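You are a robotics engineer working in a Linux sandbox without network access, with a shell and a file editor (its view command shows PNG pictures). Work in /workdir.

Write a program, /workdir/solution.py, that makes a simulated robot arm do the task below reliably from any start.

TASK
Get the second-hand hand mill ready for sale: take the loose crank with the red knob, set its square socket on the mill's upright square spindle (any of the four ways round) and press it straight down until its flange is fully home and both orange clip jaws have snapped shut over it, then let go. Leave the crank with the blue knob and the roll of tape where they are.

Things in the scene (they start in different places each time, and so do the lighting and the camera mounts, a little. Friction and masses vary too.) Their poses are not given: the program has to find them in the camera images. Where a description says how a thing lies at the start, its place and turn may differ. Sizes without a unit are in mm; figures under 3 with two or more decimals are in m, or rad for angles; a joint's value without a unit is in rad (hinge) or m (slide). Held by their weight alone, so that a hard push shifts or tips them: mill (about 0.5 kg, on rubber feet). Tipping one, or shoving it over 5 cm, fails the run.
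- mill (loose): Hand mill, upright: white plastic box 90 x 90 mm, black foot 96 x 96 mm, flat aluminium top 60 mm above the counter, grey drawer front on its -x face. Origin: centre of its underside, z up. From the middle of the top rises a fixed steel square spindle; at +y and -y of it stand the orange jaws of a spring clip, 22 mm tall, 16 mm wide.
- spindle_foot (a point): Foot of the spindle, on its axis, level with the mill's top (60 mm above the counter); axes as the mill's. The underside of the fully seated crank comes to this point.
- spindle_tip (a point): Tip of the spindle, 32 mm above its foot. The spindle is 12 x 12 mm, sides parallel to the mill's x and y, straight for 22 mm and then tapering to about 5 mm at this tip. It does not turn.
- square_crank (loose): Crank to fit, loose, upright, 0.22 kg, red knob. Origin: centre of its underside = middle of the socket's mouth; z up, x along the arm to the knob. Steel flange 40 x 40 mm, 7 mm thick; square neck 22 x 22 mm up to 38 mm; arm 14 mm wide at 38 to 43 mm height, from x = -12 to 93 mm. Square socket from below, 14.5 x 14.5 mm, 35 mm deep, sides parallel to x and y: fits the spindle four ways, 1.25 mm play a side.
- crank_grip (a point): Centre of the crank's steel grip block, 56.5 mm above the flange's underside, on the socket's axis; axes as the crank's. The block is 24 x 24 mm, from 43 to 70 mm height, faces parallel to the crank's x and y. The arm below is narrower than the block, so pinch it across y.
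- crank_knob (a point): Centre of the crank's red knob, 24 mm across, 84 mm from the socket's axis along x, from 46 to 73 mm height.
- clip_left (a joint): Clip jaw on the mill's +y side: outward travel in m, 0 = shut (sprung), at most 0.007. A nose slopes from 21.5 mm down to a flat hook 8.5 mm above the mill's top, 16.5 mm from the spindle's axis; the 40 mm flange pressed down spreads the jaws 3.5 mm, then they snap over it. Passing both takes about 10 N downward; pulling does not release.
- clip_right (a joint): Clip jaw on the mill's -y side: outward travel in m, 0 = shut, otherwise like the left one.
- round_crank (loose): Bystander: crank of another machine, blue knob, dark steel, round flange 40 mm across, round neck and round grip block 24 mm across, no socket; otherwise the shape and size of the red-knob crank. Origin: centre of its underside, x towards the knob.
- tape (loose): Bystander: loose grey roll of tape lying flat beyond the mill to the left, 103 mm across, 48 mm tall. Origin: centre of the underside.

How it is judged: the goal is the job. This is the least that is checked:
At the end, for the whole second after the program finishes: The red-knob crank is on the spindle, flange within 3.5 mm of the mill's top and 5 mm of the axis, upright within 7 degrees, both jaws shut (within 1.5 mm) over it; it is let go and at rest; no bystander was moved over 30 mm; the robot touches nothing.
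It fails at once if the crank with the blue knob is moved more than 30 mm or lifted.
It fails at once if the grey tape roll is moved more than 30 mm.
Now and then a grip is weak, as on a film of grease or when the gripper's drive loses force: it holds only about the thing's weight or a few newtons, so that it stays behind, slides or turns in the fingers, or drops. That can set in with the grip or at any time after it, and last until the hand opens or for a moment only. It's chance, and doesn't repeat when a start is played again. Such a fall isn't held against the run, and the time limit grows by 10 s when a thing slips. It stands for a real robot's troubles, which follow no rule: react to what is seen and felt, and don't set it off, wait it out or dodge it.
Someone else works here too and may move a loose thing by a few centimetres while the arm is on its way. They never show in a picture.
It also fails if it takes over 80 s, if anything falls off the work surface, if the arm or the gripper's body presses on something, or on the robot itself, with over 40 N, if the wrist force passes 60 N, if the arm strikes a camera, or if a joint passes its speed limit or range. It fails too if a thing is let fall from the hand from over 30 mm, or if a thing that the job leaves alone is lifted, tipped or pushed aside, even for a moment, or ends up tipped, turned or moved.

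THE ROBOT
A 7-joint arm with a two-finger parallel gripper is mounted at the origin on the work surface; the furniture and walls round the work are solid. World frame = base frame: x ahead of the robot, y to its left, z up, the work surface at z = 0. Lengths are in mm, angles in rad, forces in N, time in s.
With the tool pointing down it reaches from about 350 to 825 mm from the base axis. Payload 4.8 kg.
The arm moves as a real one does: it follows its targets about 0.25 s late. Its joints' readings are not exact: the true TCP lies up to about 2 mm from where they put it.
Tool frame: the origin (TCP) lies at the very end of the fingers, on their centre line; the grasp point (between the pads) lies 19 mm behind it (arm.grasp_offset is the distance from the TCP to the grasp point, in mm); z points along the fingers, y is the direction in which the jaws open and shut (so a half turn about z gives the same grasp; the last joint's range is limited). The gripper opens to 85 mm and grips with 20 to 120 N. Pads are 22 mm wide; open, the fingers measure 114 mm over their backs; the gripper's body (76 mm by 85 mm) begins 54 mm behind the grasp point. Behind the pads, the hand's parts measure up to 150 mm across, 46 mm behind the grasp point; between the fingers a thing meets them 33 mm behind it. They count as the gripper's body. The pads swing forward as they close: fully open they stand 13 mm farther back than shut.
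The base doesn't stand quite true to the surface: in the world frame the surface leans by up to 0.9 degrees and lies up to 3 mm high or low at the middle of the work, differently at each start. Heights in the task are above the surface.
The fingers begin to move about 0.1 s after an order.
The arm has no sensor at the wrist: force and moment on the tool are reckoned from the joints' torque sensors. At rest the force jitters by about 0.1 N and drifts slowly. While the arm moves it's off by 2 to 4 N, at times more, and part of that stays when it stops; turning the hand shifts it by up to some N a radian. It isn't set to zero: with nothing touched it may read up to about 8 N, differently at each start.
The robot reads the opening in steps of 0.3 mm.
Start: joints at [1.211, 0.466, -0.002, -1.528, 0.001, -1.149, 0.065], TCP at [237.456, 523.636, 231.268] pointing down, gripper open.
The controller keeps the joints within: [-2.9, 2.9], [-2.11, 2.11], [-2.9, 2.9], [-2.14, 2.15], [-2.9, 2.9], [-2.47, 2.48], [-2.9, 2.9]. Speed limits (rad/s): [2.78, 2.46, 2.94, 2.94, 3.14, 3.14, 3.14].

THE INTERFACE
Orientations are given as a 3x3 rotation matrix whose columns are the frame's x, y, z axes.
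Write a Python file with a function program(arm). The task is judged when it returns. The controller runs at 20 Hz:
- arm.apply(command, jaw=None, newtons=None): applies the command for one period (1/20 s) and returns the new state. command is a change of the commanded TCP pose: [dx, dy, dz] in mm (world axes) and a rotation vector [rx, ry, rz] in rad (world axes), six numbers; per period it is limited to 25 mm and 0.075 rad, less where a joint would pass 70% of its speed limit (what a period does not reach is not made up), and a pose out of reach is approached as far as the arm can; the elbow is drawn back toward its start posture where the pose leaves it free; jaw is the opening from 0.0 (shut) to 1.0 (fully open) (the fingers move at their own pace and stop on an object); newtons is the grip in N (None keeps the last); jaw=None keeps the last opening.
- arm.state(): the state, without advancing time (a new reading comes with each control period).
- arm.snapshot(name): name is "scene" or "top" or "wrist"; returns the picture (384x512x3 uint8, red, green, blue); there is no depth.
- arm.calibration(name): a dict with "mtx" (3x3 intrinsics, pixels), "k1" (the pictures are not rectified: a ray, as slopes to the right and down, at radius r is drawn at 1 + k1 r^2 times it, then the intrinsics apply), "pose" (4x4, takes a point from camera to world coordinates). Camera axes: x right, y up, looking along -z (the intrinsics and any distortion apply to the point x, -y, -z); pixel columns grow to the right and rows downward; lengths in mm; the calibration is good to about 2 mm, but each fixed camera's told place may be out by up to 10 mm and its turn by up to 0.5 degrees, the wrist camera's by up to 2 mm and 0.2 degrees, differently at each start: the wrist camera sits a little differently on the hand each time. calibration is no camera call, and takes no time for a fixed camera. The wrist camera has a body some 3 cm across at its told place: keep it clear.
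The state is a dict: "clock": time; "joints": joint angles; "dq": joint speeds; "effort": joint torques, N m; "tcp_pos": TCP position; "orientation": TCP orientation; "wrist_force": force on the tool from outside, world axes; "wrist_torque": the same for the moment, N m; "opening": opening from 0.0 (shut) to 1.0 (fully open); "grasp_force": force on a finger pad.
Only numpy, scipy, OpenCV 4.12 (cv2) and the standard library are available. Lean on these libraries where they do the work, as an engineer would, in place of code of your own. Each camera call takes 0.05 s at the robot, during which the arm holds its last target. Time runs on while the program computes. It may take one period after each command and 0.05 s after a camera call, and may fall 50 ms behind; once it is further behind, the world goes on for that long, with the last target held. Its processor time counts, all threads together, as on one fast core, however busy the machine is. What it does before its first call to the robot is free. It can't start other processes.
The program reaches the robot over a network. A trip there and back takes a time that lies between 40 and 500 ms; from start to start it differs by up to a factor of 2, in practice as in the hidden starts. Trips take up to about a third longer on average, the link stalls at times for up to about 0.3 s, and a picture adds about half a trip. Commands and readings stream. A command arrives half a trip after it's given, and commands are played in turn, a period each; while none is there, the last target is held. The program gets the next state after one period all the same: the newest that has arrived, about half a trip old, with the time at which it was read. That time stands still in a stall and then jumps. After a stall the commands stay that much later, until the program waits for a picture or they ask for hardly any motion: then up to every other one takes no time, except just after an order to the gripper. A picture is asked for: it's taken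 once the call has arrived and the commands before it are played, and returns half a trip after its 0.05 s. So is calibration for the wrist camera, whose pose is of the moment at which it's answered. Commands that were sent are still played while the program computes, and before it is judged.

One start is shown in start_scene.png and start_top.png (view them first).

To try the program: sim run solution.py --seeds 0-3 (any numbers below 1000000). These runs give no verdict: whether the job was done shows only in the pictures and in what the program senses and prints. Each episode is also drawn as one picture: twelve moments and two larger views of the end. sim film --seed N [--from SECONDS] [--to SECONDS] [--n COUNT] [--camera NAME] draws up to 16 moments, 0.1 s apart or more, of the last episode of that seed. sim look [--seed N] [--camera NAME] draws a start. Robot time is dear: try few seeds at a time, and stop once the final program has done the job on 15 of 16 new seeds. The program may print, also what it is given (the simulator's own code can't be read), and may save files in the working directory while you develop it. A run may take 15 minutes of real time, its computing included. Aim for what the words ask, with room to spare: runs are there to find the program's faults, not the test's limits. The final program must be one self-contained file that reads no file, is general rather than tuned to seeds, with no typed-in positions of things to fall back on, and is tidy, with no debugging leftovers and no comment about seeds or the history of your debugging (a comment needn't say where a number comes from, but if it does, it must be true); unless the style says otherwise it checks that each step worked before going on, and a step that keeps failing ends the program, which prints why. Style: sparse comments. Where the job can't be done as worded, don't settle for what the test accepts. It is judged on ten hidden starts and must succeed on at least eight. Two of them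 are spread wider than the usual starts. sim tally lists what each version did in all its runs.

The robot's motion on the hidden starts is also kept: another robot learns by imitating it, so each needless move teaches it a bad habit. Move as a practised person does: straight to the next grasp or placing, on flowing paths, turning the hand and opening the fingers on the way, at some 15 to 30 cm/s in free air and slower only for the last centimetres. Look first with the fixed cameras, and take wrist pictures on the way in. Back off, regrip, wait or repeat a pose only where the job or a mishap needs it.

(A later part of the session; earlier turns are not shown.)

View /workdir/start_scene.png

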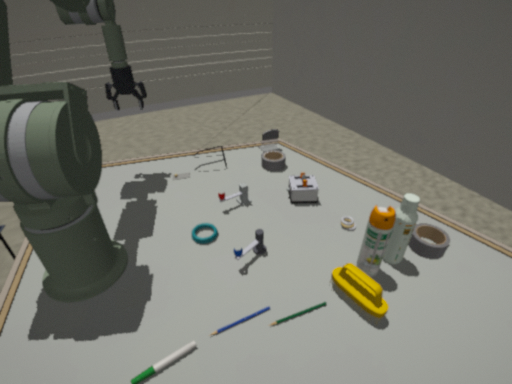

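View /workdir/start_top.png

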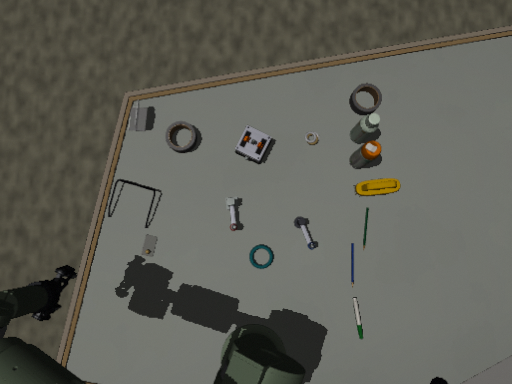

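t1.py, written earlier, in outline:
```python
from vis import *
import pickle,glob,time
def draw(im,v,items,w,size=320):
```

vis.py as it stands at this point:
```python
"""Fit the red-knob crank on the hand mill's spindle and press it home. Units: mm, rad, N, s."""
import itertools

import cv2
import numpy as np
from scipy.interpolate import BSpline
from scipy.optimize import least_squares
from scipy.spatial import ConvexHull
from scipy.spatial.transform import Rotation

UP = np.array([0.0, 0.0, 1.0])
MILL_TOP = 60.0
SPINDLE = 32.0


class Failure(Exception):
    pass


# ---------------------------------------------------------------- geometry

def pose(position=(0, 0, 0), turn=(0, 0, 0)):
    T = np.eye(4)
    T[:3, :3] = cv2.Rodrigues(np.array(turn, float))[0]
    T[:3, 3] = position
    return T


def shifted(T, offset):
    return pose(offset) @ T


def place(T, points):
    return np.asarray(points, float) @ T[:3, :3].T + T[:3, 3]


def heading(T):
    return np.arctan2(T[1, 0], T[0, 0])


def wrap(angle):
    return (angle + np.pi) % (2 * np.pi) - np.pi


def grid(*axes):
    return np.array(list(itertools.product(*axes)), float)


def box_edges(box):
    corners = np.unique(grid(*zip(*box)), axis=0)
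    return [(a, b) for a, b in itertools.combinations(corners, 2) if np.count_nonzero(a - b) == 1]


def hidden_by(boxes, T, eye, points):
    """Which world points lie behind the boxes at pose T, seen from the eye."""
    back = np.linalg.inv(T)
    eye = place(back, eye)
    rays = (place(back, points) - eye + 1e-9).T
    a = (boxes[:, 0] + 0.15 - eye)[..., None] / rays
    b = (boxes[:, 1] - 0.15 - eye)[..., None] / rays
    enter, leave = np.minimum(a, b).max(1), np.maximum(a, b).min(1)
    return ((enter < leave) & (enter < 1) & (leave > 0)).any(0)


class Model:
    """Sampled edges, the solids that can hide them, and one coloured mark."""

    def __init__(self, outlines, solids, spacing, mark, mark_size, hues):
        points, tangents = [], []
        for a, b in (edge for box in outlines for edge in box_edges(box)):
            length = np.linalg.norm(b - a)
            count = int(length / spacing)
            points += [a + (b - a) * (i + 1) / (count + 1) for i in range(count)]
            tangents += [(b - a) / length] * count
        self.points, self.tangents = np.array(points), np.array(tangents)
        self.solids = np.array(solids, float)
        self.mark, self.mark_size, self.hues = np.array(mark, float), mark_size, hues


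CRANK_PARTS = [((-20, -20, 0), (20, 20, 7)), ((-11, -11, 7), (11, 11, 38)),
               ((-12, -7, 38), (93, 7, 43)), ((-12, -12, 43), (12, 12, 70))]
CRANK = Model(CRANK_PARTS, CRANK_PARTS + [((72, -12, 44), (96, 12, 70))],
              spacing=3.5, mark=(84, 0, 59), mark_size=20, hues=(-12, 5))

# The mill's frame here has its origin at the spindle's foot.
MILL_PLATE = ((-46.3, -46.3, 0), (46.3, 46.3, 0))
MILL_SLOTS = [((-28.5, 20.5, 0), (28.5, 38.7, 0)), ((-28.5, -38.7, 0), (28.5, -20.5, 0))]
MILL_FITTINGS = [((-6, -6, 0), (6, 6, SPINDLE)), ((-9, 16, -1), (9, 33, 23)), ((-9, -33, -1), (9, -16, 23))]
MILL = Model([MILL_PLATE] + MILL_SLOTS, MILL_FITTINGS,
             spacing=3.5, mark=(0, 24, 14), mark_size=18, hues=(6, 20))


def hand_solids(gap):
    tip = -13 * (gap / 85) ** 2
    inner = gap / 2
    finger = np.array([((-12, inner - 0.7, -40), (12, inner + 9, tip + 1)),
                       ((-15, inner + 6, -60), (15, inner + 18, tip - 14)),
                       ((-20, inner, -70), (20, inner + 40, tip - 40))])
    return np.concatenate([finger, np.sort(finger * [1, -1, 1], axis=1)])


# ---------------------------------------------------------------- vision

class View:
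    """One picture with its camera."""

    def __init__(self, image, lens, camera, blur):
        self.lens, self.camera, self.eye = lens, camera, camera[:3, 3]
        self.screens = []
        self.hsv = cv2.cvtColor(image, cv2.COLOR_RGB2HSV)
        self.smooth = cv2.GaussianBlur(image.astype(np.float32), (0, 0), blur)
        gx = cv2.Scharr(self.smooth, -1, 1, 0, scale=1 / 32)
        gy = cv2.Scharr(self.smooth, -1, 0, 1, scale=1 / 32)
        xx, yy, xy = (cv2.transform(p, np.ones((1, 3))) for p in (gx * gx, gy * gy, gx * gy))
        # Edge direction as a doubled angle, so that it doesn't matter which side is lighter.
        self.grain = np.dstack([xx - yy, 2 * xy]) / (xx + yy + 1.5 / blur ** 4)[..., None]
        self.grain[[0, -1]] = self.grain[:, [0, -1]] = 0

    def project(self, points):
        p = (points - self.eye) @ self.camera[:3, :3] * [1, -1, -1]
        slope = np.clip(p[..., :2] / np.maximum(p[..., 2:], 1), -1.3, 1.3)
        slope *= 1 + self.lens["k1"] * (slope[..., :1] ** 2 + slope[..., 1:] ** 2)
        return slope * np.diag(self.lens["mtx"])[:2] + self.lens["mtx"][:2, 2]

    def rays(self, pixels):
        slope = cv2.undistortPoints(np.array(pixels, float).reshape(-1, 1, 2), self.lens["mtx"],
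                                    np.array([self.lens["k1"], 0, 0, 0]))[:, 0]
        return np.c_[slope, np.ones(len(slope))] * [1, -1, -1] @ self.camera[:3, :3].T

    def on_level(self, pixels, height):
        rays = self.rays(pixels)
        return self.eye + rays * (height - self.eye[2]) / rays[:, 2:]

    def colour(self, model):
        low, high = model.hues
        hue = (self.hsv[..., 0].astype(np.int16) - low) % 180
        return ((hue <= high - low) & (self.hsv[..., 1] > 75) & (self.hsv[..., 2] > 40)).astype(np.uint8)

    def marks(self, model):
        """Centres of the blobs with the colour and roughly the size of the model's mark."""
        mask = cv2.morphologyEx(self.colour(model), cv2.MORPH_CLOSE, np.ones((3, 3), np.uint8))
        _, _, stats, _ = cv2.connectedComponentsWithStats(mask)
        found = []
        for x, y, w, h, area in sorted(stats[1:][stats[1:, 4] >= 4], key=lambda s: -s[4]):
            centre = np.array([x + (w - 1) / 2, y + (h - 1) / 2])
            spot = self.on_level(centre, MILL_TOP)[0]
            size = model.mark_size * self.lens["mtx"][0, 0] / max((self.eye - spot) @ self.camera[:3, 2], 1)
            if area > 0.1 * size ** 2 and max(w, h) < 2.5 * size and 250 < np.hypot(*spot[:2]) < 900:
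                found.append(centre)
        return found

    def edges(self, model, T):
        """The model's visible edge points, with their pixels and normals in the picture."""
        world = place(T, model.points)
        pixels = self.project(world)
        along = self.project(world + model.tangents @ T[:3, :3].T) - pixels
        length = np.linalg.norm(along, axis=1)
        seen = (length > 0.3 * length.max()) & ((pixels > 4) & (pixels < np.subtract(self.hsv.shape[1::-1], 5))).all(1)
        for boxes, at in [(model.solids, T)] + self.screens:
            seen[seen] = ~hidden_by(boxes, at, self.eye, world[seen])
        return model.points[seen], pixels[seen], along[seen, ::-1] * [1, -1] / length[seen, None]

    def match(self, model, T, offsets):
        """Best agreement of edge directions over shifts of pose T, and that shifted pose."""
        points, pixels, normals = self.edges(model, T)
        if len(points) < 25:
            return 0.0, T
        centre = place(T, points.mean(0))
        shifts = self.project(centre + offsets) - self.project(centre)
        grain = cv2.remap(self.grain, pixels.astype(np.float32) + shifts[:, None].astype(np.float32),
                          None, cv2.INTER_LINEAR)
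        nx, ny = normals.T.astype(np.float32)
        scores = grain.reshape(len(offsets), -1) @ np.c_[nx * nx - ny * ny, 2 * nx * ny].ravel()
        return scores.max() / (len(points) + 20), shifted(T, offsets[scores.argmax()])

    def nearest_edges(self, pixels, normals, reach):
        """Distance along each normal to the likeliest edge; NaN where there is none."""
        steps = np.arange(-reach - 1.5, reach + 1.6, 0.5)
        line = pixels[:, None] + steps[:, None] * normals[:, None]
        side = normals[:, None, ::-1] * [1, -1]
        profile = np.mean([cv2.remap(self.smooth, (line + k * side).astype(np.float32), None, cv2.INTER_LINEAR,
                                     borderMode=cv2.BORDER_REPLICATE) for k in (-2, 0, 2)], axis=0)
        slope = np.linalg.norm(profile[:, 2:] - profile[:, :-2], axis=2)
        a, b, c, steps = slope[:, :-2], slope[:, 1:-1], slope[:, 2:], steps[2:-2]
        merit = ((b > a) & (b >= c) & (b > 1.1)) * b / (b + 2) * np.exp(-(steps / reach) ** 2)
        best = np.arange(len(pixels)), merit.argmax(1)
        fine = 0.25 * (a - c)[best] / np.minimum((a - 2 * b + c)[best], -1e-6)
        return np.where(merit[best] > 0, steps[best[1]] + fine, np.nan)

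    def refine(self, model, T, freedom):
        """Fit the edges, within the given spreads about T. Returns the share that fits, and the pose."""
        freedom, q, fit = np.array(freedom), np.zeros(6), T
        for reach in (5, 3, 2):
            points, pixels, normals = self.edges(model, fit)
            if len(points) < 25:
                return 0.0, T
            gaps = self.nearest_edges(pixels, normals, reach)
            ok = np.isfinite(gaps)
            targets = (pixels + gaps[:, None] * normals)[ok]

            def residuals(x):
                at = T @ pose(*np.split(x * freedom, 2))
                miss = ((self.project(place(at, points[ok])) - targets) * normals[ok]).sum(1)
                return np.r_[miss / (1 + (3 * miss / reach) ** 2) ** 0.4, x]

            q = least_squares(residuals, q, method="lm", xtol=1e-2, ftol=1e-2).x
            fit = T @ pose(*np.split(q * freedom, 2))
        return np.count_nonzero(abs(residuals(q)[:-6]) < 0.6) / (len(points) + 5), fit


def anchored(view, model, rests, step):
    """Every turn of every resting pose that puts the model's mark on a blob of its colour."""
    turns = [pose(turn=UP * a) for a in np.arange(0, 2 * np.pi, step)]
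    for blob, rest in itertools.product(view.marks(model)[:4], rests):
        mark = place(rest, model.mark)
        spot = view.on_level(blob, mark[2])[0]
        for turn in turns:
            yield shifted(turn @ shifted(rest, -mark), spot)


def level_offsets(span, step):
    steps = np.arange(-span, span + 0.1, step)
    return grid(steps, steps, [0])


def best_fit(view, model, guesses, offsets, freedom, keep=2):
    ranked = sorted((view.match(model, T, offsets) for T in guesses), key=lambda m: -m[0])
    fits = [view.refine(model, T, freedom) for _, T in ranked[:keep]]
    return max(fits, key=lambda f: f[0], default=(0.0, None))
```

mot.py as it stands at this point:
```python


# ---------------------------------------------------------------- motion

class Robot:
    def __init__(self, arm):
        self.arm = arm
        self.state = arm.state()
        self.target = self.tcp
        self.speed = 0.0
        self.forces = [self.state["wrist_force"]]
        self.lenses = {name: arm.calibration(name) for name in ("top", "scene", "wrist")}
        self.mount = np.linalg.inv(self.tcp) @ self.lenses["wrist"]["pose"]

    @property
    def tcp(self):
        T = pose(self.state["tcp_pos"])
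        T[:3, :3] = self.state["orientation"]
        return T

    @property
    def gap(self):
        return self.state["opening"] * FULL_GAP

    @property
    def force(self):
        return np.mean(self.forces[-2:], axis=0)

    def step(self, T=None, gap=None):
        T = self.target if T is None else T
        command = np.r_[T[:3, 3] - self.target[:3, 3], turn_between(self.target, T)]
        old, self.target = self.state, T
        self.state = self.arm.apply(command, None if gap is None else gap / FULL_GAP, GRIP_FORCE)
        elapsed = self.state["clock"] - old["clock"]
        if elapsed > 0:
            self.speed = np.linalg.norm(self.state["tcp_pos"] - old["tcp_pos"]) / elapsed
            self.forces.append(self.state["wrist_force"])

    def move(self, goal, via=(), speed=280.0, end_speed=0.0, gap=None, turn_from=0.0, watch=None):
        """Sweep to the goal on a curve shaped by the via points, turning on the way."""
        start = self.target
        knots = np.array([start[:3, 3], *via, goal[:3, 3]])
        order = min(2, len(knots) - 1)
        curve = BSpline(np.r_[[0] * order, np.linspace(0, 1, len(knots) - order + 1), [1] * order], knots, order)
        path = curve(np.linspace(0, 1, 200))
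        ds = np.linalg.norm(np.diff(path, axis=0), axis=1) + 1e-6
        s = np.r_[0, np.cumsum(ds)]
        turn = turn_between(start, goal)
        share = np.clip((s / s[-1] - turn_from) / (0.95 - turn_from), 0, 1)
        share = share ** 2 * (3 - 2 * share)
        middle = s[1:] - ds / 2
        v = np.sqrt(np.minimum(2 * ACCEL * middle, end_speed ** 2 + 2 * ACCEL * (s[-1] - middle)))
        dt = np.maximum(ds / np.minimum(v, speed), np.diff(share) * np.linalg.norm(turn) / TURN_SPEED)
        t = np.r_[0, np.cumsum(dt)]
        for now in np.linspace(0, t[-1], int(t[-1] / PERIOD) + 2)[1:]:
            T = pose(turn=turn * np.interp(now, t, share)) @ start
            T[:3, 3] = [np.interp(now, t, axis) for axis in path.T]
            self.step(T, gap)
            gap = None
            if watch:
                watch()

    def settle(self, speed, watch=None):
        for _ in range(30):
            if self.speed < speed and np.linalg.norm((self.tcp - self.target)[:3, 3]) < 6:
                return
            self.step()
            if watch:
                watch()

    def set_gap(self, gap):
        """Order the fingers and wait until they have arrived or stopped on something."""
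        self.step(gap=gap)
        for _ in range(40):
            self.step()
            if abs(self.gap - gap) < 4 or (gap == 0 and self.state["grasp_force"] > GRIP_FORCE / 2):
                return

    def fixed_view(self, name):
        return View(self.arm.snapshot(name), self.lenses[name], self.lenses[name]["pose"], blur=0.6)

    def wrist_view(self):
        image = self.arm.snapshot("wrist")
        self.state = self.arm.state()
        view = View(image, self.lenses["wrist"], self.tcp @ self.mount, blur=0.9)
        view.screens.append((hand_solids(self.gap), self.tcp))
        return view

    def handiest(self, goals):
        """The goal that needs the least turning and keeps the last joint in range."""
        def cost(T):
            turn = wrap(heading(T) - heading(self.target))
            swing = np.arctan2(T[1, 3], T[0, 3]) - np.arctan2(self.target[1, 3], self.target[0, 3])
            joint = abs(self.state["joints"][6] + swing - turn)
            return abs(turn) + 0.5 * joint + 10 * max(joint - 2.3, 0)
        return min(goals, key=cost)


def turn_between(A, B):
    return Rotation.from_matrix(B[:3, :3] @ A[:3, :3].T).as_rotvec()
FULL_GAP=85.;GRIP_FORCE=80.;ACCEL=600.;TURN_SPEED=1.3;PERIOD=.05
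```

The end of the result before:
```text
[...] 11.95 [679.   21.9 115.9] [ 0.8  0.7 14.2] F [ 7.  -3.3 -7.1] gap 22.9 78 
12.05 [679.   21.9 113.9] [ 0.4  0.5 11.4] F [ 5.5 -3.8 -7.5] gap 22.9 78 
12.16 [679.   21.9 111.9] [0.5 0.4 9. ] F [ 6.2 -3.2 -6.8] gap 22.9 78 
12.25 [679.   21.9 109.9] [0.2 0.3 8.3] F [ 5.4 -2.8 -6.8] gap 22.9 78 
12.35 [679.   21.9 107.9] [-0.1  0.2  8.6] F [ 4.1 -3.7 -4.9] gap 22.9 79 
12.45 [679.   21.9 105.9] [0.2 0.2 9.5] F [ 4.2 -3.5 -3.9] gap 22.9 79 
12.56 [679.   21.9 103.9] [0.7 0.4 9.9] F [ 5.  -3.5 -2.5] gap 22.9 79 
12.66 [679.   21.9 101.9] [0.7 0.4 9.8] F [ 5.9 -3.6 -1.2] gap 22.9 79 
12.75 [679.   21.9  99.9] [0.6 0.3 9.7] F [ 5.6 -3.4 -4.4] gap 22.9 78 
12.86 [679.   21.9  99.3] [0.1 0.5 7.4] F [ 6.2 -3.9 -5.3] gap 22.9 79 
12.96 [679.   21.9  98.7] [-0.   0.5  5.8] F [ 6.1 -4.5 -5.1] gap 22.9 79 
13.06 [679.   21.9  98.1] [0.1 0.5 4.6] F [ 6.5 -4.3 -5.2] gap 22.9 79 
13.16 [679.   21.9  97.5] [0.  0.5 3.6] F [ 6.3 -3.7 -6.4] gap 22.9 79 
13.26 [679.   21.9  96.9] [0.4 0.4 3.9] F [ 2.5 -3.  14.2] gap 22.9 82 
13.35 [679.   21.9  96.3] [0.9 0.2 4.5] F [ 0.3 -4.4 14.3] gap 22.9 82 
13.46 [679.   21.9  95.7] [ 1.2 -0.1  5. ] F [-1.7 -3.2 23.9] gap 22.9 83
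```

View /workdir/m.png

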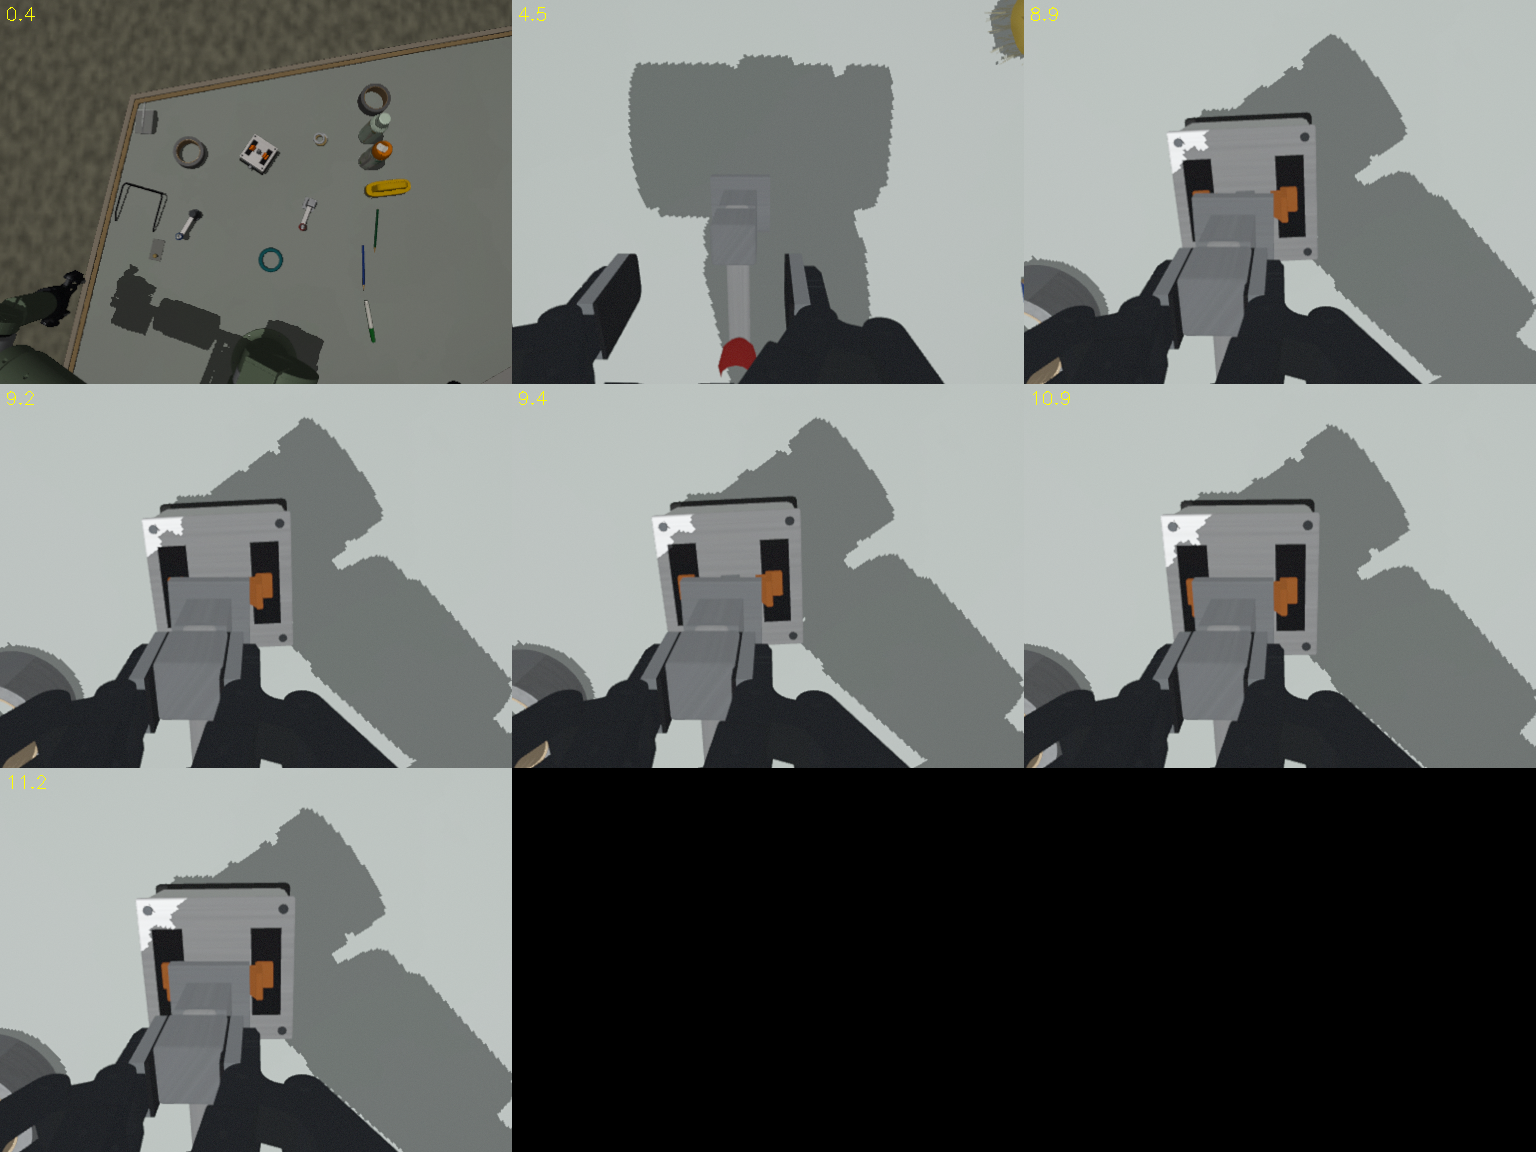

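```bash
cd /workdir; cat > t2.py <<'E'
from t1 import *
def Ts(s):
    H=np.eye(4);H[:3,:3]=s['orientation'];H[:3,3]=s['tcp_pos'];return H
def wv(L,i):
    n,im,s=L['im'][i];c=L['cal']['wrist'];H=Ts(s);v=View(im,c,H@np.linalg.inv(Ts(L['s0']))@c['pose'],.9);v.screens=[(hand_solids(s['opening']*85),H)];return im,v,H
if __name__=='__main__':
  L=pickle.load(open('d/r8348131.pkl','rb'));I=[]
  im,v,H=wv(L,5);q,T=v.refine(CRANK,H@pose((-1.6,.3,39),(0,np.pi,0)),[5,2,3,.005,.03,.01]);print(q,np.linalg.inv(H)@T);I+=[draw(im,v,[(CRANK,T)],200,800)]
  im,v,H=wv(L,1);q,T=v.refine(CRANK,pose((513,-149.5,-2),(0,0,2.776)),[5,5,3,.005,.005,.1]);I+=[draw(im,v,[(CRANK,T)],200,800)]
  im,c,s=pickle.load(open('d/w0.pkl','rb'))[5];v=View(im,c,c['pose'],.9);q,T=v.refine(MILL,pose((677.5,22.9,61.6),(0,0,-.571)),[5,5,3,.01,.01,.1])
  B=[((-8,22,0),(8,32.5,6)),((-8,22,6),(8,26.5,22)),((-8,16.5,8.5),(8,22,8.5))];B+=[np.sort(np.array(b)*[1,-1,1],0) for b in B]
  J=Model(B,B,1,(0,0,0),1,(0,0));I+=[draw(im,v,[(J,T)],120,800)]
  im,v,H=wv(L,5);v.screens+=[(CRANK.solids,H@pose((-1.6,.3,39),(0,np.pi,0)))];q,T=v.refine(MILL,pose((676.8,22.9,60),(0,0,-.571)),[5,5,3,.01,.01,.1]);I+=[draw(im,v,[(J,T)],130,800)]
  sheet(I,2)
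E
python3 t2.py
```

View /workdir/m.png

```text
0.7403846153846154 [[-1.    0.01  0.01 -1.77]
 [ 0.01  1.   -0.    0.3 ]
 [-0.01 -0.   -1.   39.09]
 [ 0.    0.    0.    1.  ]]
```

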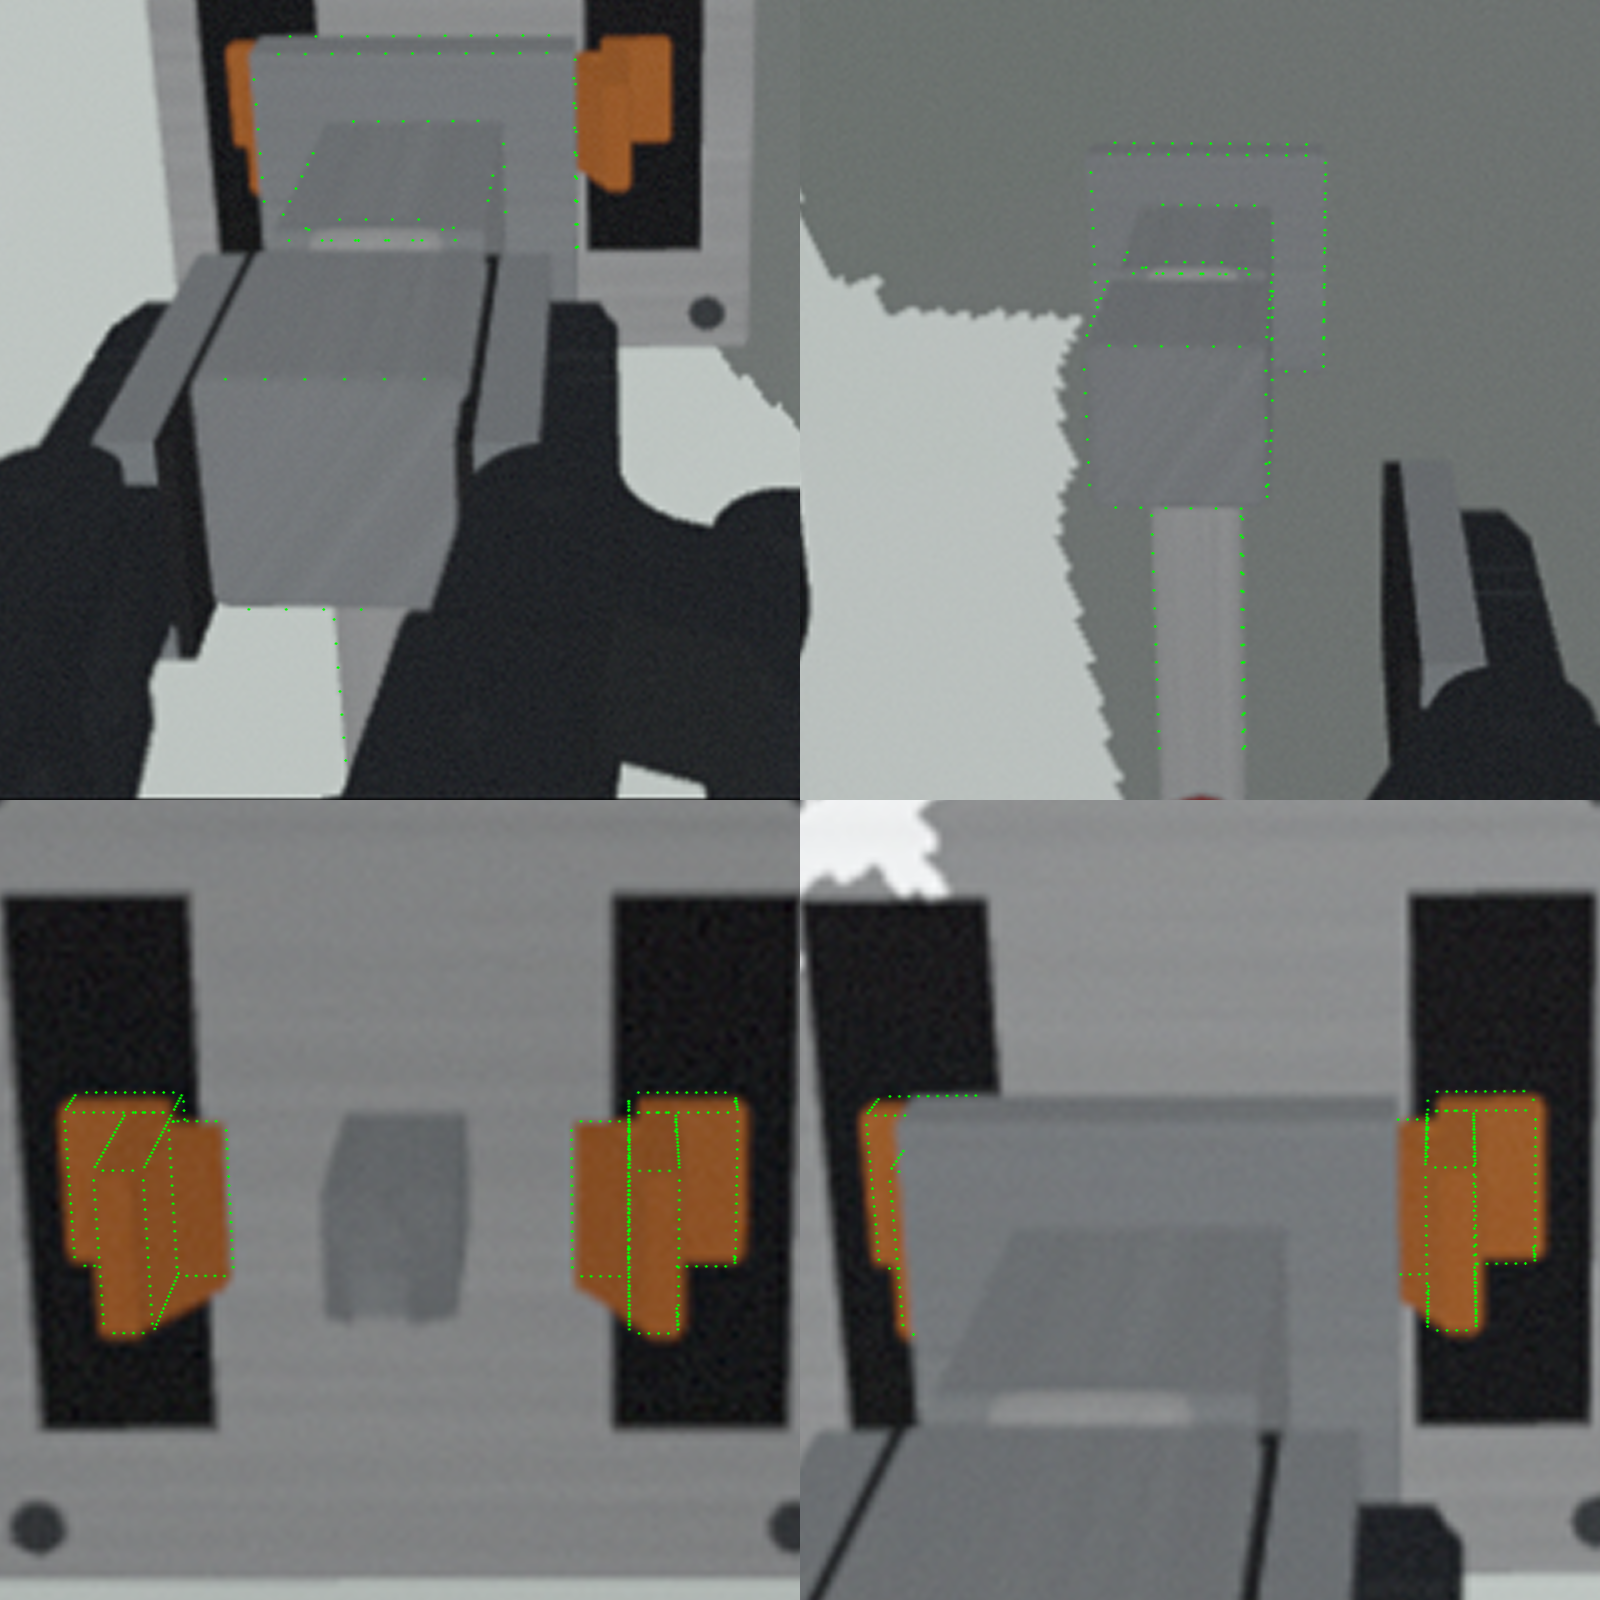

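```bash
cd /workdir; python3 - <<'E'
s=open('vis.py').read()
s=s.replace('''SPINDLE = 32.0


class Failure(Exception):
    pass
''','''SPINDLE = 32.0
BLOCK = 24.0

PERIOD = 0.05
ACCEL = 600.0
TURN_SPEED = 1.3
FULL_GAP = 85.0
OPEN_GAP = 62.0
GRIP_FORCE = 40.0
LOOK_HEIGHT = 75.0   # above the grasp
HOVER = 56.0         # flange above the mill's top
SEAT_FORCE = 13.0
ATTEMPTS = 5

# How far a fit may depart from its guess: x, y, z and turns about them, in the thing's own axes.
STANDING = (5, 5, 3, 0.005, 0.005, 0.1)
FALLEN = (4, 4, 4, 0.06, 0.06, 0.06)
PINCHED = (5, 2, 2, 0.005, 0.03, 0.01)
THREADED = (1, 1, 4, 0.02, 0.02, 0.1)


class Mishap(Exception):
    """A step didn't work."""
''')
s=s.replace('''CRANK = Model(CRANK_PARTS, CRANK_PARTS + [((72, -12, 44), (96, 12, 70))],
              spacing=3.5,''','''# The edges where neck, arm and block meet at the back are rounded, so they aren't fitted.
CRANK = Model([(a, b) for a, b in box_edges(CRANK_PARTS) if not (b[0] < 0 and 38 <= a[2] == b[2] <= 43)],
              CRANK_PARTS + [((72, -12, 44), (96, 12, 70))],
              spacing=3.0,''')
s=s.replace('''def box_edges(box):
    corners = np.unique(grid(*zip(*box)), axis=0)
    return [(a, b) for a, b in itertools.combinations(corners, 2) if np.count_nonzero(a - b) == 1]
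''','''def corners(box):
    return np.unique(grid(*zip(*box)), axis=0)


def box_edges(boxes):
    return [(a, b) for box in boxes for a, b in itertools.combinations(corners(box), 2)
            if np.count_nonzero(a - b) == 1]
''')
s=s.replace("for a, b in (edge for box in outlines for edge in box_edges(box)):","for a, b in edges:").replace("self, outlines, solids","self, edges, solids").replace("Model([MILL_PLATE] + MILL_SLOTS,","Model(box_edges([MILL_PLATE] + MILL_SLOTS),")
s=s.replace('''hues=(6, 20))
''','''hues=(6, 20))
SHUT_JAWS = mirrored([((-10, 14, -1), (10, 34.8, 7)), ((-10, 14, 0), (10, 28.8, 23))])

UPRIGHT = pose()
NOSE_DOWN = pose(turn=(0, np.arctan2(38, 93 - 20), 0)) @ pose((-20, 0, 0))
GRASPS = [pose(UP * 40, (np.pi, 0, 0)), pose(UP * 40, (0, np.pi, 0))]
WAYS_ROUND = [pose(turn=UP * k * np.pi / 2) for k in range(4)]
''')
s=s.replace('''def hidden_by''','''def mirrored(boxes):
    boxes = np.array(boxes, float)
    return np.concatenate([boxes, np.sort(boxes * [1, -1, 1], axis=1)])


def hidden_by''')
a=s.index("    finger = np.array");b=s.index("\n\n# ---------------------------------------------------------------- vision")
s=s[:a]+'''    return mirrored([((-12, inner - 0.7, -40), (12, inner + 9, tip + 1)),
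                     ((-15, inner + 6, -60), (15, inner + 18, tip - 14)),
                     ((-20, inner, -70), (20, inner + 40, tip - 40))])
'''+s[b:]
s=s.replace('''def wrap(''','''def lean(T):
    return np.arccos(np.clip(T[2, 2], -1, 1))


def turn_between(A, B):
    return Rotation.from_matrix(B[:3, :3] @ A[:3, :3].T).as_rotvec()


def apart(A, B):
    return np.linalg.norm((A - B)[:2, 3])


def wrap(''')
s=s.replace("def anchored(view, model, rests, step):","def anchored(view, model, rests):").replace("np.arange(0, 2 * np.pi, step)","np.arange(0, 2 * np.pi, 0.1)").replace("view.marks(model)[:4]","view.marks(model)[:5]")
s=s.replace("from scipy.spatial import ConvexHull\n","")
s+='''

def first_good(fits, enough):
    """The first fit that is good enough, or else the best."""
    best = (0.0, None)
    for fit in fits:
        best = max(best, fit, key=lambda f: f[0])
        if best[0] > enough:
            break
    return best


def spot(view, model, rests):
    """Rough pose in a fixed camera's picture, and its score."""
    offsets = level_offsets(6, 2)
    return max((view.match(model, T, offsets) for T in anchored(view, model, rests)),
               key=lambda m: m[0], default=(0.0, None))


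def locate(view, model, expected, rests, enough):
    """Fit a thing in a wrist picture: near where it is expected, else anywhere in view."""
    def searches():
        def turned(angles):
            return [shifted(pose(turn=UP * a) @ shifted(expected, -expected[:3, 3]), expected[:3, 3]) for a in angles]

        def freedom(T):
            return STANDING if lean(T) < 0.1 else FALLEN

        yield turned(np.arange(-2, 3) * 0.06), level_offsets(24, 2), freedom(expected)
        for rest in rests:
            yield anchored(view, model, [rest]), level_offsets(10, 2), freedom(rest)
        yield turned(np.arange(-6, 7) * 0.08), level_offsets(60, 2.5), freedom(expected)

    return first_good((best_fit(view, model, *search) for search in searches()), enough)


def locate_in_hand(view, expected):
    """Fit the pinched crank, which can slide between the pads and swing about them."""
    def searches():
        axes = expected[:3, :3].T
        yield [expected], grid(range(-7, 8), (-2, 0, 2), [0]) @ axes, PINCHED
        swung = [expected @ pose(UP * (56 - drop), (0, a, 0)) @ pose(-UP * 56)
                 for a in np.arange(-0.32, 1.1, 0.04) for drop in range(-4, 26, 4)]
        yield swung, grid(np.arange(-12, 13, 1.5), (-2, 0, 2), [0]) @ axes, (5, 2, 6, 0.005, 0.06, 0.01), 6

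    return first_good((best_fit(view, CRANK, *search) for search in searches()), 0.72)


def locate_on_spindle(view, mill):
    guesses = [mill @ way @ pose(UP * z, UP * a) for way in WAYS_ROUND for z in range(0, 29, 4) for a in (-0.1, 0, 0.1)]
    return best_fit(view, CRANK, guesses, level_offsets(1.5, 1.5), THREADED, keep=4)


def jaws_spread(view, mill):
    """Whether any orange shows outside the outline of the shut jaws."""
    pixels = cv2.findNonZero(view.colour(MILL))
    if pixels is None:
        return False
    points = view.on_level(pixels, mill[2, 3] - 2)
    points = points[np.linalg.norm(points - mill[:3, 3], axis=1) < 50]
    return np.count_nonzero(~hidden_by(SHUT_JAWS, mill, view.eye, points)) > 20
'''
open('vis.py','w').write(s)
m=open('mot.py').read()
m=m[:m.index("\n\ndef turn_between")]
a=m.index("    def settle(");b=m.index("    def set_gap")
m=m[:a]+'''    def arrive(self, within, watch=None):
        """Let the arm catch up with its target."""
        for _ in range(30):
            if np.linalg.norm((self.tcp - self.target)[:3, 3]) < within:
                return
            self.step()
            if watch:
                watch()

    def halt(self, offset):
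        """Call off what the arm has still to travel."""
        goal = self.state["tcp_pos"] + offset
        count = int(np.linalg.norm(goal - self.target[:3, 3]) / 24) + 1
        for position in np.linspace(self.target[:3, 3], goal, count + 1)[1:]:
            self.step(shifted(self.target, position - self.target[:3, 3]))

'''+m[b:]
m=m.replace("        self.speed = 0.0\n","").replace('''        elapsed = self.state["clock"] - old["clock"]
        if elapsed > 0:
            self.speed = np.linalg.norm(self.state["tcp_pos"] - old["tcp_pos"]) / elapsed
            self.forces.append(self.state["wrist_force"])
''','''        self.fresh = self.state["clock"] > old["clock"]
        if self.fresh:
            self.forces.append(self.state["wrist_force"])
''').replace("        self.forces = [","        self.fresh = True\n        self.forces = [")
m=m.replace('''    @property
    def force(self):
        return np.mean(self.forces[-2:], axis=0)''','''    def force(self, readings=1):
        return np.mean(self.forces[-readings:], axis=0)''')
m=m.replace('''        image = self.arm.snapshot("wrist")
        self.state = self.arm.state()
        view = View(image, self.lenses["wrist"], self.tcp @ self.mount, blur=0.9)
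        view.screens.append((hand_solids(self.gap), self.tcp))
        return view
''','''        """A wrist picture and the TCP's pose when it was taken, between two readings."""
        before = self.tcp
        image = self.arm.snapshot("wrist")
        self.state = self.arm.state()
        tcp = shifted(self.tcp, 0.3 * (before - self.tcp)[:3, 3])
        view = View(image, self.lenses["wrist"], tcp @ self.mount, blur=0.9)
        view.screens.append((hand_solids(self.gap), tcp))
        return view, tcp
''')
open('mot.py','w').write(m)
E
cat > job.py <<'E'


# ---------------------------------------------------------------- the job

class Job:
    def __init__(self, arm):
        self.robot = Robot(arm)
        self.crank = self.mill = None
        self.held = None          # the crank's pose in the tool's frame
        self.threaded = False     # the socket is on the spindle
        self.mill_is_rough = True

    def attempt(self):
        if self.held is None:
            if self.crank is None or self.mill is None:
                self.survey()
            if not self.threaded:
                self.approach()
            self.grasp()
        if not self.threaded:
            self.carry()
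        felt_home = self.press()
        self.release()
        self.inspect(felt_home)

    def survey(self):
        rests = [UPRIGHT] if self.mill is None else [UPRIGHT, NOSE_DOWN]
        for name in ("top", "scene"):
            view = self.robot.fixed_view(name)
            if self.mill is None:
                score, mill = spot(view, MILL, [pose(UP * MILL_TOP)])
                self.mill = mill if score > 0.4 else None
            if self.crank is None:
                score, crank = spot(view, CRANK, rests)
                self.crank = crank if score > 0.25 else None
            if self.crank is not None and self.mill is not None:
                return
        raise Mishap("the fixed cameras don't show the " + ("mill" if self.mill is None else "crank"))

    def grasp_pose(self):
        return self.robot.handiest([self.crank @ grasp for grasp in GRASPS])

    def seat_pose(self):
        return self.robot.handiest([self.mill @ way @ np.linalg.inv(self.held) for way in WAYS_ROUND])

    def approach(self):
        robot = self.robot
        for _ in range(3):
            goal = shifted(self.grasp_pose(), UP * LOOK_HEIGHT)
            robot.move(goal, [goal[:3, 3] + UP * min(70, apart(goal, robot.target) / 3)], gap=OPEN_GAP)
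            robot.arrive(7)
            view, tcp = robot.wrist_view()
            quality, crank = locate(view, CRANK, self.crank, [UPRIGHT, NOSE_DOWN], 0.62)
            if quality < 0.45:
                self.crank = None
                raise Mishap("the crank isn't under the hand")
            # A small difference is the fixed camera's error, which the mill shares.
            if self.mill_is_rough and apart(crank, self.crank) < 20:
                self.mill = shifted(self.mill, (crank - self.crank)[:3, 3] * [1, 1, 0])
            self.crank, self.mill_is_rough = crank, False
            grasp = self.grasp_pose()
            if apart(grasp, tcp) < 24 and np.linalg.norm(turn_between(grasp, tcp)) < 0.3:
                return
        raise Mishap("the crank keeps moving")

    def grasp(self):
        robot = self.robot
        goal, free = self.grasp_pose(), robot.force(4)

        def watch():
            if (robot.force() - free)[2] > 10:
                robot.halt(UP * 20)
                robot.move(shifted(goal, UP * LOOK_HEIGHT))
                raise Mishap("the fingers met something on the way down")

        height = (robot.target - goal)[2, 3]
        robot.move(goal, [goal[:3, 3] + UP * height * k for k in (0.8, 0.5)], speed=150, watch=watch)
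        robot.arrive(8, watch)
        robot.set_gap(0)
        self.held = np.linalg.inv(goal) @ self.crank
        self.check_grip()

    def check_grip(self):
        robot = self.robot
        if abs(robot.gap - BLOCK) < 5:
            return
        self.held = None
        robot.halt(UP * max(0, self.crank[2, 3] + 115 - robot.tcp[2, 3]))
        robot.set_gap(OPEN_GAP)
        raise Mishap("the crank isn't in the fingers")

    def carry(self):
        robot = self.robot
        for _ in range(3):
            start, goal = robot.target[:3, 3], shifted(self.seat_pose(), UP * HOVER)
            top = goal[2, 3] + min(25, apart(goal, robot.target) / 6)
            rise = [start + UP * (top - start[2]) * k for k in (0.4, 1)]
            robot.move(goal, rise + [[*goal[:2, 3], top]], turn_from=0.2, watch=self.check_grip)
            robot.arrive(5, self.check_grip)
            view, tcp = robot.wrist_view()
            quality, crank = locate_in_hand(view, tcp @ self.held)
            if quality < 0.4:
                raise Mishap("the crank's place in the fingers can't be made out")
            self.held = np.linalg.inv(tcp) @ crank
            self.find_mill(view, crank)
            goal = shifted(self.seat_pose(), UP * HOVER)
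            if apart(goal, tcp) < 12 and np.linalg.norm(turn_between(goal, tcp)) < 0.15:
                return
        raise Mishap("the socket won't line up with the spindle")

    def find_mill(self, view, crank):
        view.screens.append((CRANK.solids, crank))
        level = pose(self.mill[:3, 3], UP * heading(self.mill))
        quality, mill = locate(view, MILL, level, [pose(UP * MILL_TOP)], 0.75)
        view.screens.pop()
        if quality < 0.55:
            raise Mishap("the mill isn't under the hand")
        self.mill = mill

    def press(self):
        """Lower the crank until the mill's top pushes back; says whether it did."""
        robot = self.robot
        seat, free = self.seat_pose(), robot.force(5)

        def push():
            return (robot.force() - free)[2]

        def height(T):
            return (T - seat)[2, 3]

        def watch():
            if height(robot.tcp) > 24 and not self.threaded:
                self.check_grip()
                if push() > 9:
                    robot.halt(UP * 10)
                    raise Mishap("the socket missed the spindle")
            elif push() > 26:
                robot.halt(UP * 3)
                raise Mishap("the crank jammed on the way down")

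        start = height(robot.target)
        via = [seat[:3, 3] + UP * start * k for k in (0.93, 0.8)]
        robot.move(shifted(seat, UP * 3), via, speed=40, watch=watch)
        self.threaded = True
        # The arm is stiff and its readings are late, so the last millimetres are a creep.
        while height(robot.target) > -6:
            robot.step(shifted(robot.target, -UP * 0.2 * robot.fresh))
            if push() > SEAT_FORCE * (1 if height(robot.tcp) < 4 else 2):
                robot.halt(UP * 0.5)
                return height(robot.tcp) < 4
        return False

    def release(self):
        robot = self.robot
        self.crank, self.held = robot.tcp @ self.held, None
        robot.step(gap=OPEN_GAP)
        for _ in range(40):
            if robot.gap > BLOCK + 4:
                break
            robot.step()
        robot.move(shifted(robot.target, UP * 60), speed=200)
        robot.arrive(5)

    def inspect(self, felt_home):
        view, _ = self.robot.wrist_view()
        self.find_mill(view, self.crank)
        quality, crank = locate_on_spindle(view, self.mill)
        if quality < 0.4:
            self.crank, self.threaded = None, False
            raise Mishap("the crank isn't on the spindle")
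        self.crank = crank
        if (crank - self.mill)[2, 3] > (4 if felt_home else 2.5) or jaws_spread(view, self.mill):
            raise Mishap("the clip hasn't shut over the flange")


def program(arm):
    cv2.setNumThreads(1)
    job = Job(arm)
    for _ in range(ATTEMPTS):
        try:
            job.attempt()
        except Mishap as mishap:
            reason = str(mishap)
            print(f"Setback: {reason}.")
        else:
            print("Done: the crank is home and the clip is shut.")
            return
    print(f"Giving up after {ATTEMPTS} attempts: {reason}.")
E
python3 - <<'E'
m=open('/workdir/mot.py').read()
m=m.replace("end_speed=0.0, gap=None, turn_from=0.0,","gap=None, turning=(0.0, 0.9),").replace("np.clip((s / s[-1] - turn_from) / (0.95 - turn_from), 0, 1)","np.interp(s / s[-1], turning, (0, 1))").replace("np.sqrt(np.minimum(2 * ACCEL * middle, end_speed ** 2 + 2 * ACCEL * (s[-1] - middle)))","np.sqrt(2 * ACCEL * np.minimum(middle, s[-1] - middle))").replace("turning on the way.","turning over a stretch of it.")
open('/workdir/mot.py','w').write(m)
j=open('/workdir/job.py').read()
j=j.replace("turn_from=0.2","turning=(0.2, 0.9)").replace("speed=40, watch","speed=40, turning=(0, 0.3), watch").replace("speed=150, watch","speed=150, turning=(0, 0.5), watch")
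open('/workdir/job.py','w').write(j)
E
cat >> log.py <<'E'
np.set_printoptions(precision=2,suppress=True)
_J=[]
def _wrapf(n):
    f=globals()[n]
    def g(*a,**k):
        r=f(*a,**k);T=r[1];j=_J[0];x=''
        if T is not None:
            if n=='locate_in_hand':T=np.linalg.inv(a[1])@T
            if n=='locate_on_spindle':T=np.linalg.inv(a[1])@T;x=jaws_spread(*a)
            print('%.2f'%j.robot.state['clock'],n,'M' if a[1] is MILL else 'C','%.2f'%r[0],T[:3,3],Rotation.from_matrix(T[:3,:3]).as_euler('xyz',degrees=True),x)
        return r
    globals()[n]=g
for _n in('spot','locate','locate_in_hand','locate_on_spindle'):_wrapf(_n)
_i=Job.__init__
def _ii(s,a):_J[:]=[s];_i(s,a)
Job.__init__=_ii
_p=Job.press
def _pp(s):
    z=s.seat_pose()[2,3];r=_p(s);print('%.2f'%s.robot.state['clock'],'press',r,'at %.1f'%(s.robot.tcp[2,3]-z));return r
Job.press=_pp
E
cat > b.sh <<'E'
cat vis.py mot.py job.py > solution.py; cat solution.py log.py > dev.py
E
sh b.sh; sim run dev.py --seeds 0-3
```

```text
seed 0: ran (14.47 s, 0.41 s of it while the program computed)
  peaks (forces smoothed over 0.04 s; joint_speed as a share of its limit): {'wrist_N': 39.98, 'joint_speed': 0.25}
  printed:
    0.00 spot M 0.81 [687.92  21.49  60.  ] [  0.     0.   -33.41] 
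    0.00 spot C 0.47 [ 523.15 -150.06    0.  ] [  0.     0.   160.43] 
    4.47 locate C 0.81 [ 510.85 -149.1    -2.93] [ -0.31   0.1  158.77] 
    8.80 locate_in_hand C 0.72 [-0.53  0.31  1.62] [-0.07 -0.54  0.41] 
    8.80 locate M 0.94 [677.43  23.28  59.76] [  0.     0.06 -32.66] 
    11.31 press True at 1.7
    12.93 locate M 0.95 [677.03  22.91  58.7 ] [  0.03   0.07 -32.77] 
    12.93 locate_on_spindle C 0.79 [ 0.16 -0.28 -0.27] [  0.76  -0.21 179.07] False
    Done: the crank is home and the clip is shut.
    d/r7663392.pkl
seed 1: ran (14.82 s, 0.41 s of it while the program computed)
  peaks (forces smoothed over 0.04 s; joint_speed as a share of its limit): {'wrist_N': 27.74, 'joint_speed': 0.25}
  printed:
    0.00 spot M 0.75 [639.11   4.34  60.  ] [   0.      0.   -148.01] 
    0.00 spot C 0.41 [ 533.74 -259.4     0.  ] [  0.     0.   166.16] 
    4.77 locate C 0.85 [ 540.2  -273.27   -4.  ] [ -0.05  -0.27 167.51] 
    8.95 locate_in_hand C 0.78 [-0.85 -1.79  2.55] [-0.26 -0.25  0.15] 
    8.95 locate M 0.91 [641.85 -10.6   55.26] [   0.05   -0.08 -148.91] 
    11.71 press True at 1.4
    13.29 locate M 0.91 [642.69 -10.91  53.45] [  -0.02   -0.11 -148.49] 
    13.29 locate_on_spindle C 0.77 [0.86 0.48 0.96] [ 0.44 -0.38 -0.33] False
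    Done: the crank is home and the clip is shut.
    d/r8744279.pkl
seed 2: stopped at 11.98 s: the force at the wrist passed 60 N (11.98 s, 0.29 s of it while the program computed)
  peaks (forces smoothed over 0.04 s; joint_speed as a share of its limit): {'wrist_N': 60.66, 'joint_speed': 0.49}; upsets: ['square_crank was moved 19 mm at 3.4 s']
  printed:
    0.00 spot M 0.75 [621.23  28.83  60.  ] [  0.     0.   -27.68] 
    0.00 spot C 0.48 [ 482.41 -168.2     0.  ] [  0.     0.   -62.06] 
    4.28 locate C 0.68 [ 494.41 -183.11   -3.58] [ -0.43   0.13 -61.54] 
    8.49 locate_in_hand C 0.84 [ 0.46  0.44 -1.2 ] [-0.03  0.1   0.47] 
    8.49 locate M 0.86 [608.23  22.02  55.76] [ -0.04  -0.1  -27.41] 
    9.79 locate_in_hand C 0.85 [-0.03  0.09  0.12] [ 0.09 -0.05  0.21] 
    9.79 locate M 0.94 [607.27  21.88  54.27] [ -0.05  -0.05 -27.51] 
    11.74 press False at 4.7
    d/r8062260.pkl
seed 3: stopped at 16.07 s: the force at the wrist passed 60 N (16.07 s, 0.88 s of it while the program computed)
  peaks (forces smoothed over 0.04 s; joint_speed as a share of its limit): {'wrist_N': 60.17, 'joint_speed': 0.29}; upsets: ['square_crank was moved 25 mm at 3.0 s']
  printed:
    0.00 spot M 0.75 [656.2  -65.97  60.  ] [0.   0.   5.73] 
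    0.00 spot C 0.60 [ 422.76 -143.2     0.  ] [ 0.    0.   -4.77] 
    4.55 locate C 0.56 [ 406.08 -113.79   -4.96] [ 0.06 -0.21 -3.78] 
    6.13 locate C 0.74 [ 405.87 -112.75   -8.75] [-0.02 -0.31 -3.48] 
    10.61 locate_in_hand C 0.75 [1.01 0.22 2.4 ] [ 0.17  0.23 -0.72] 
    10.61 locate M 0.83 [651.28 -56.11  55.88] [-0.06  0.    6.01] 
    Setback: the socket missed the spindle.
    13.72 locate_in_hand C 0.73 [-0.04  0.04  0.02] [ 0.01  0.01 -0.18] 
    13.72 locate M 0.85 [645.97 -53.9   55.  ] [-0.01 -0.04  5.41] 
    15.75 press False at 4.3
    d/r836035.pkl
seed 0 drawn, picture: /workdir/pics/film_18_0.png
seed 1 drawn, picture: /workdir/pics/film_18_1.png
seed 2 drawn, picture: /workdir/pics/film_18_2.png
seed 3 drawn, picture: /workdir/pics/film_18_3.png
4 run
```

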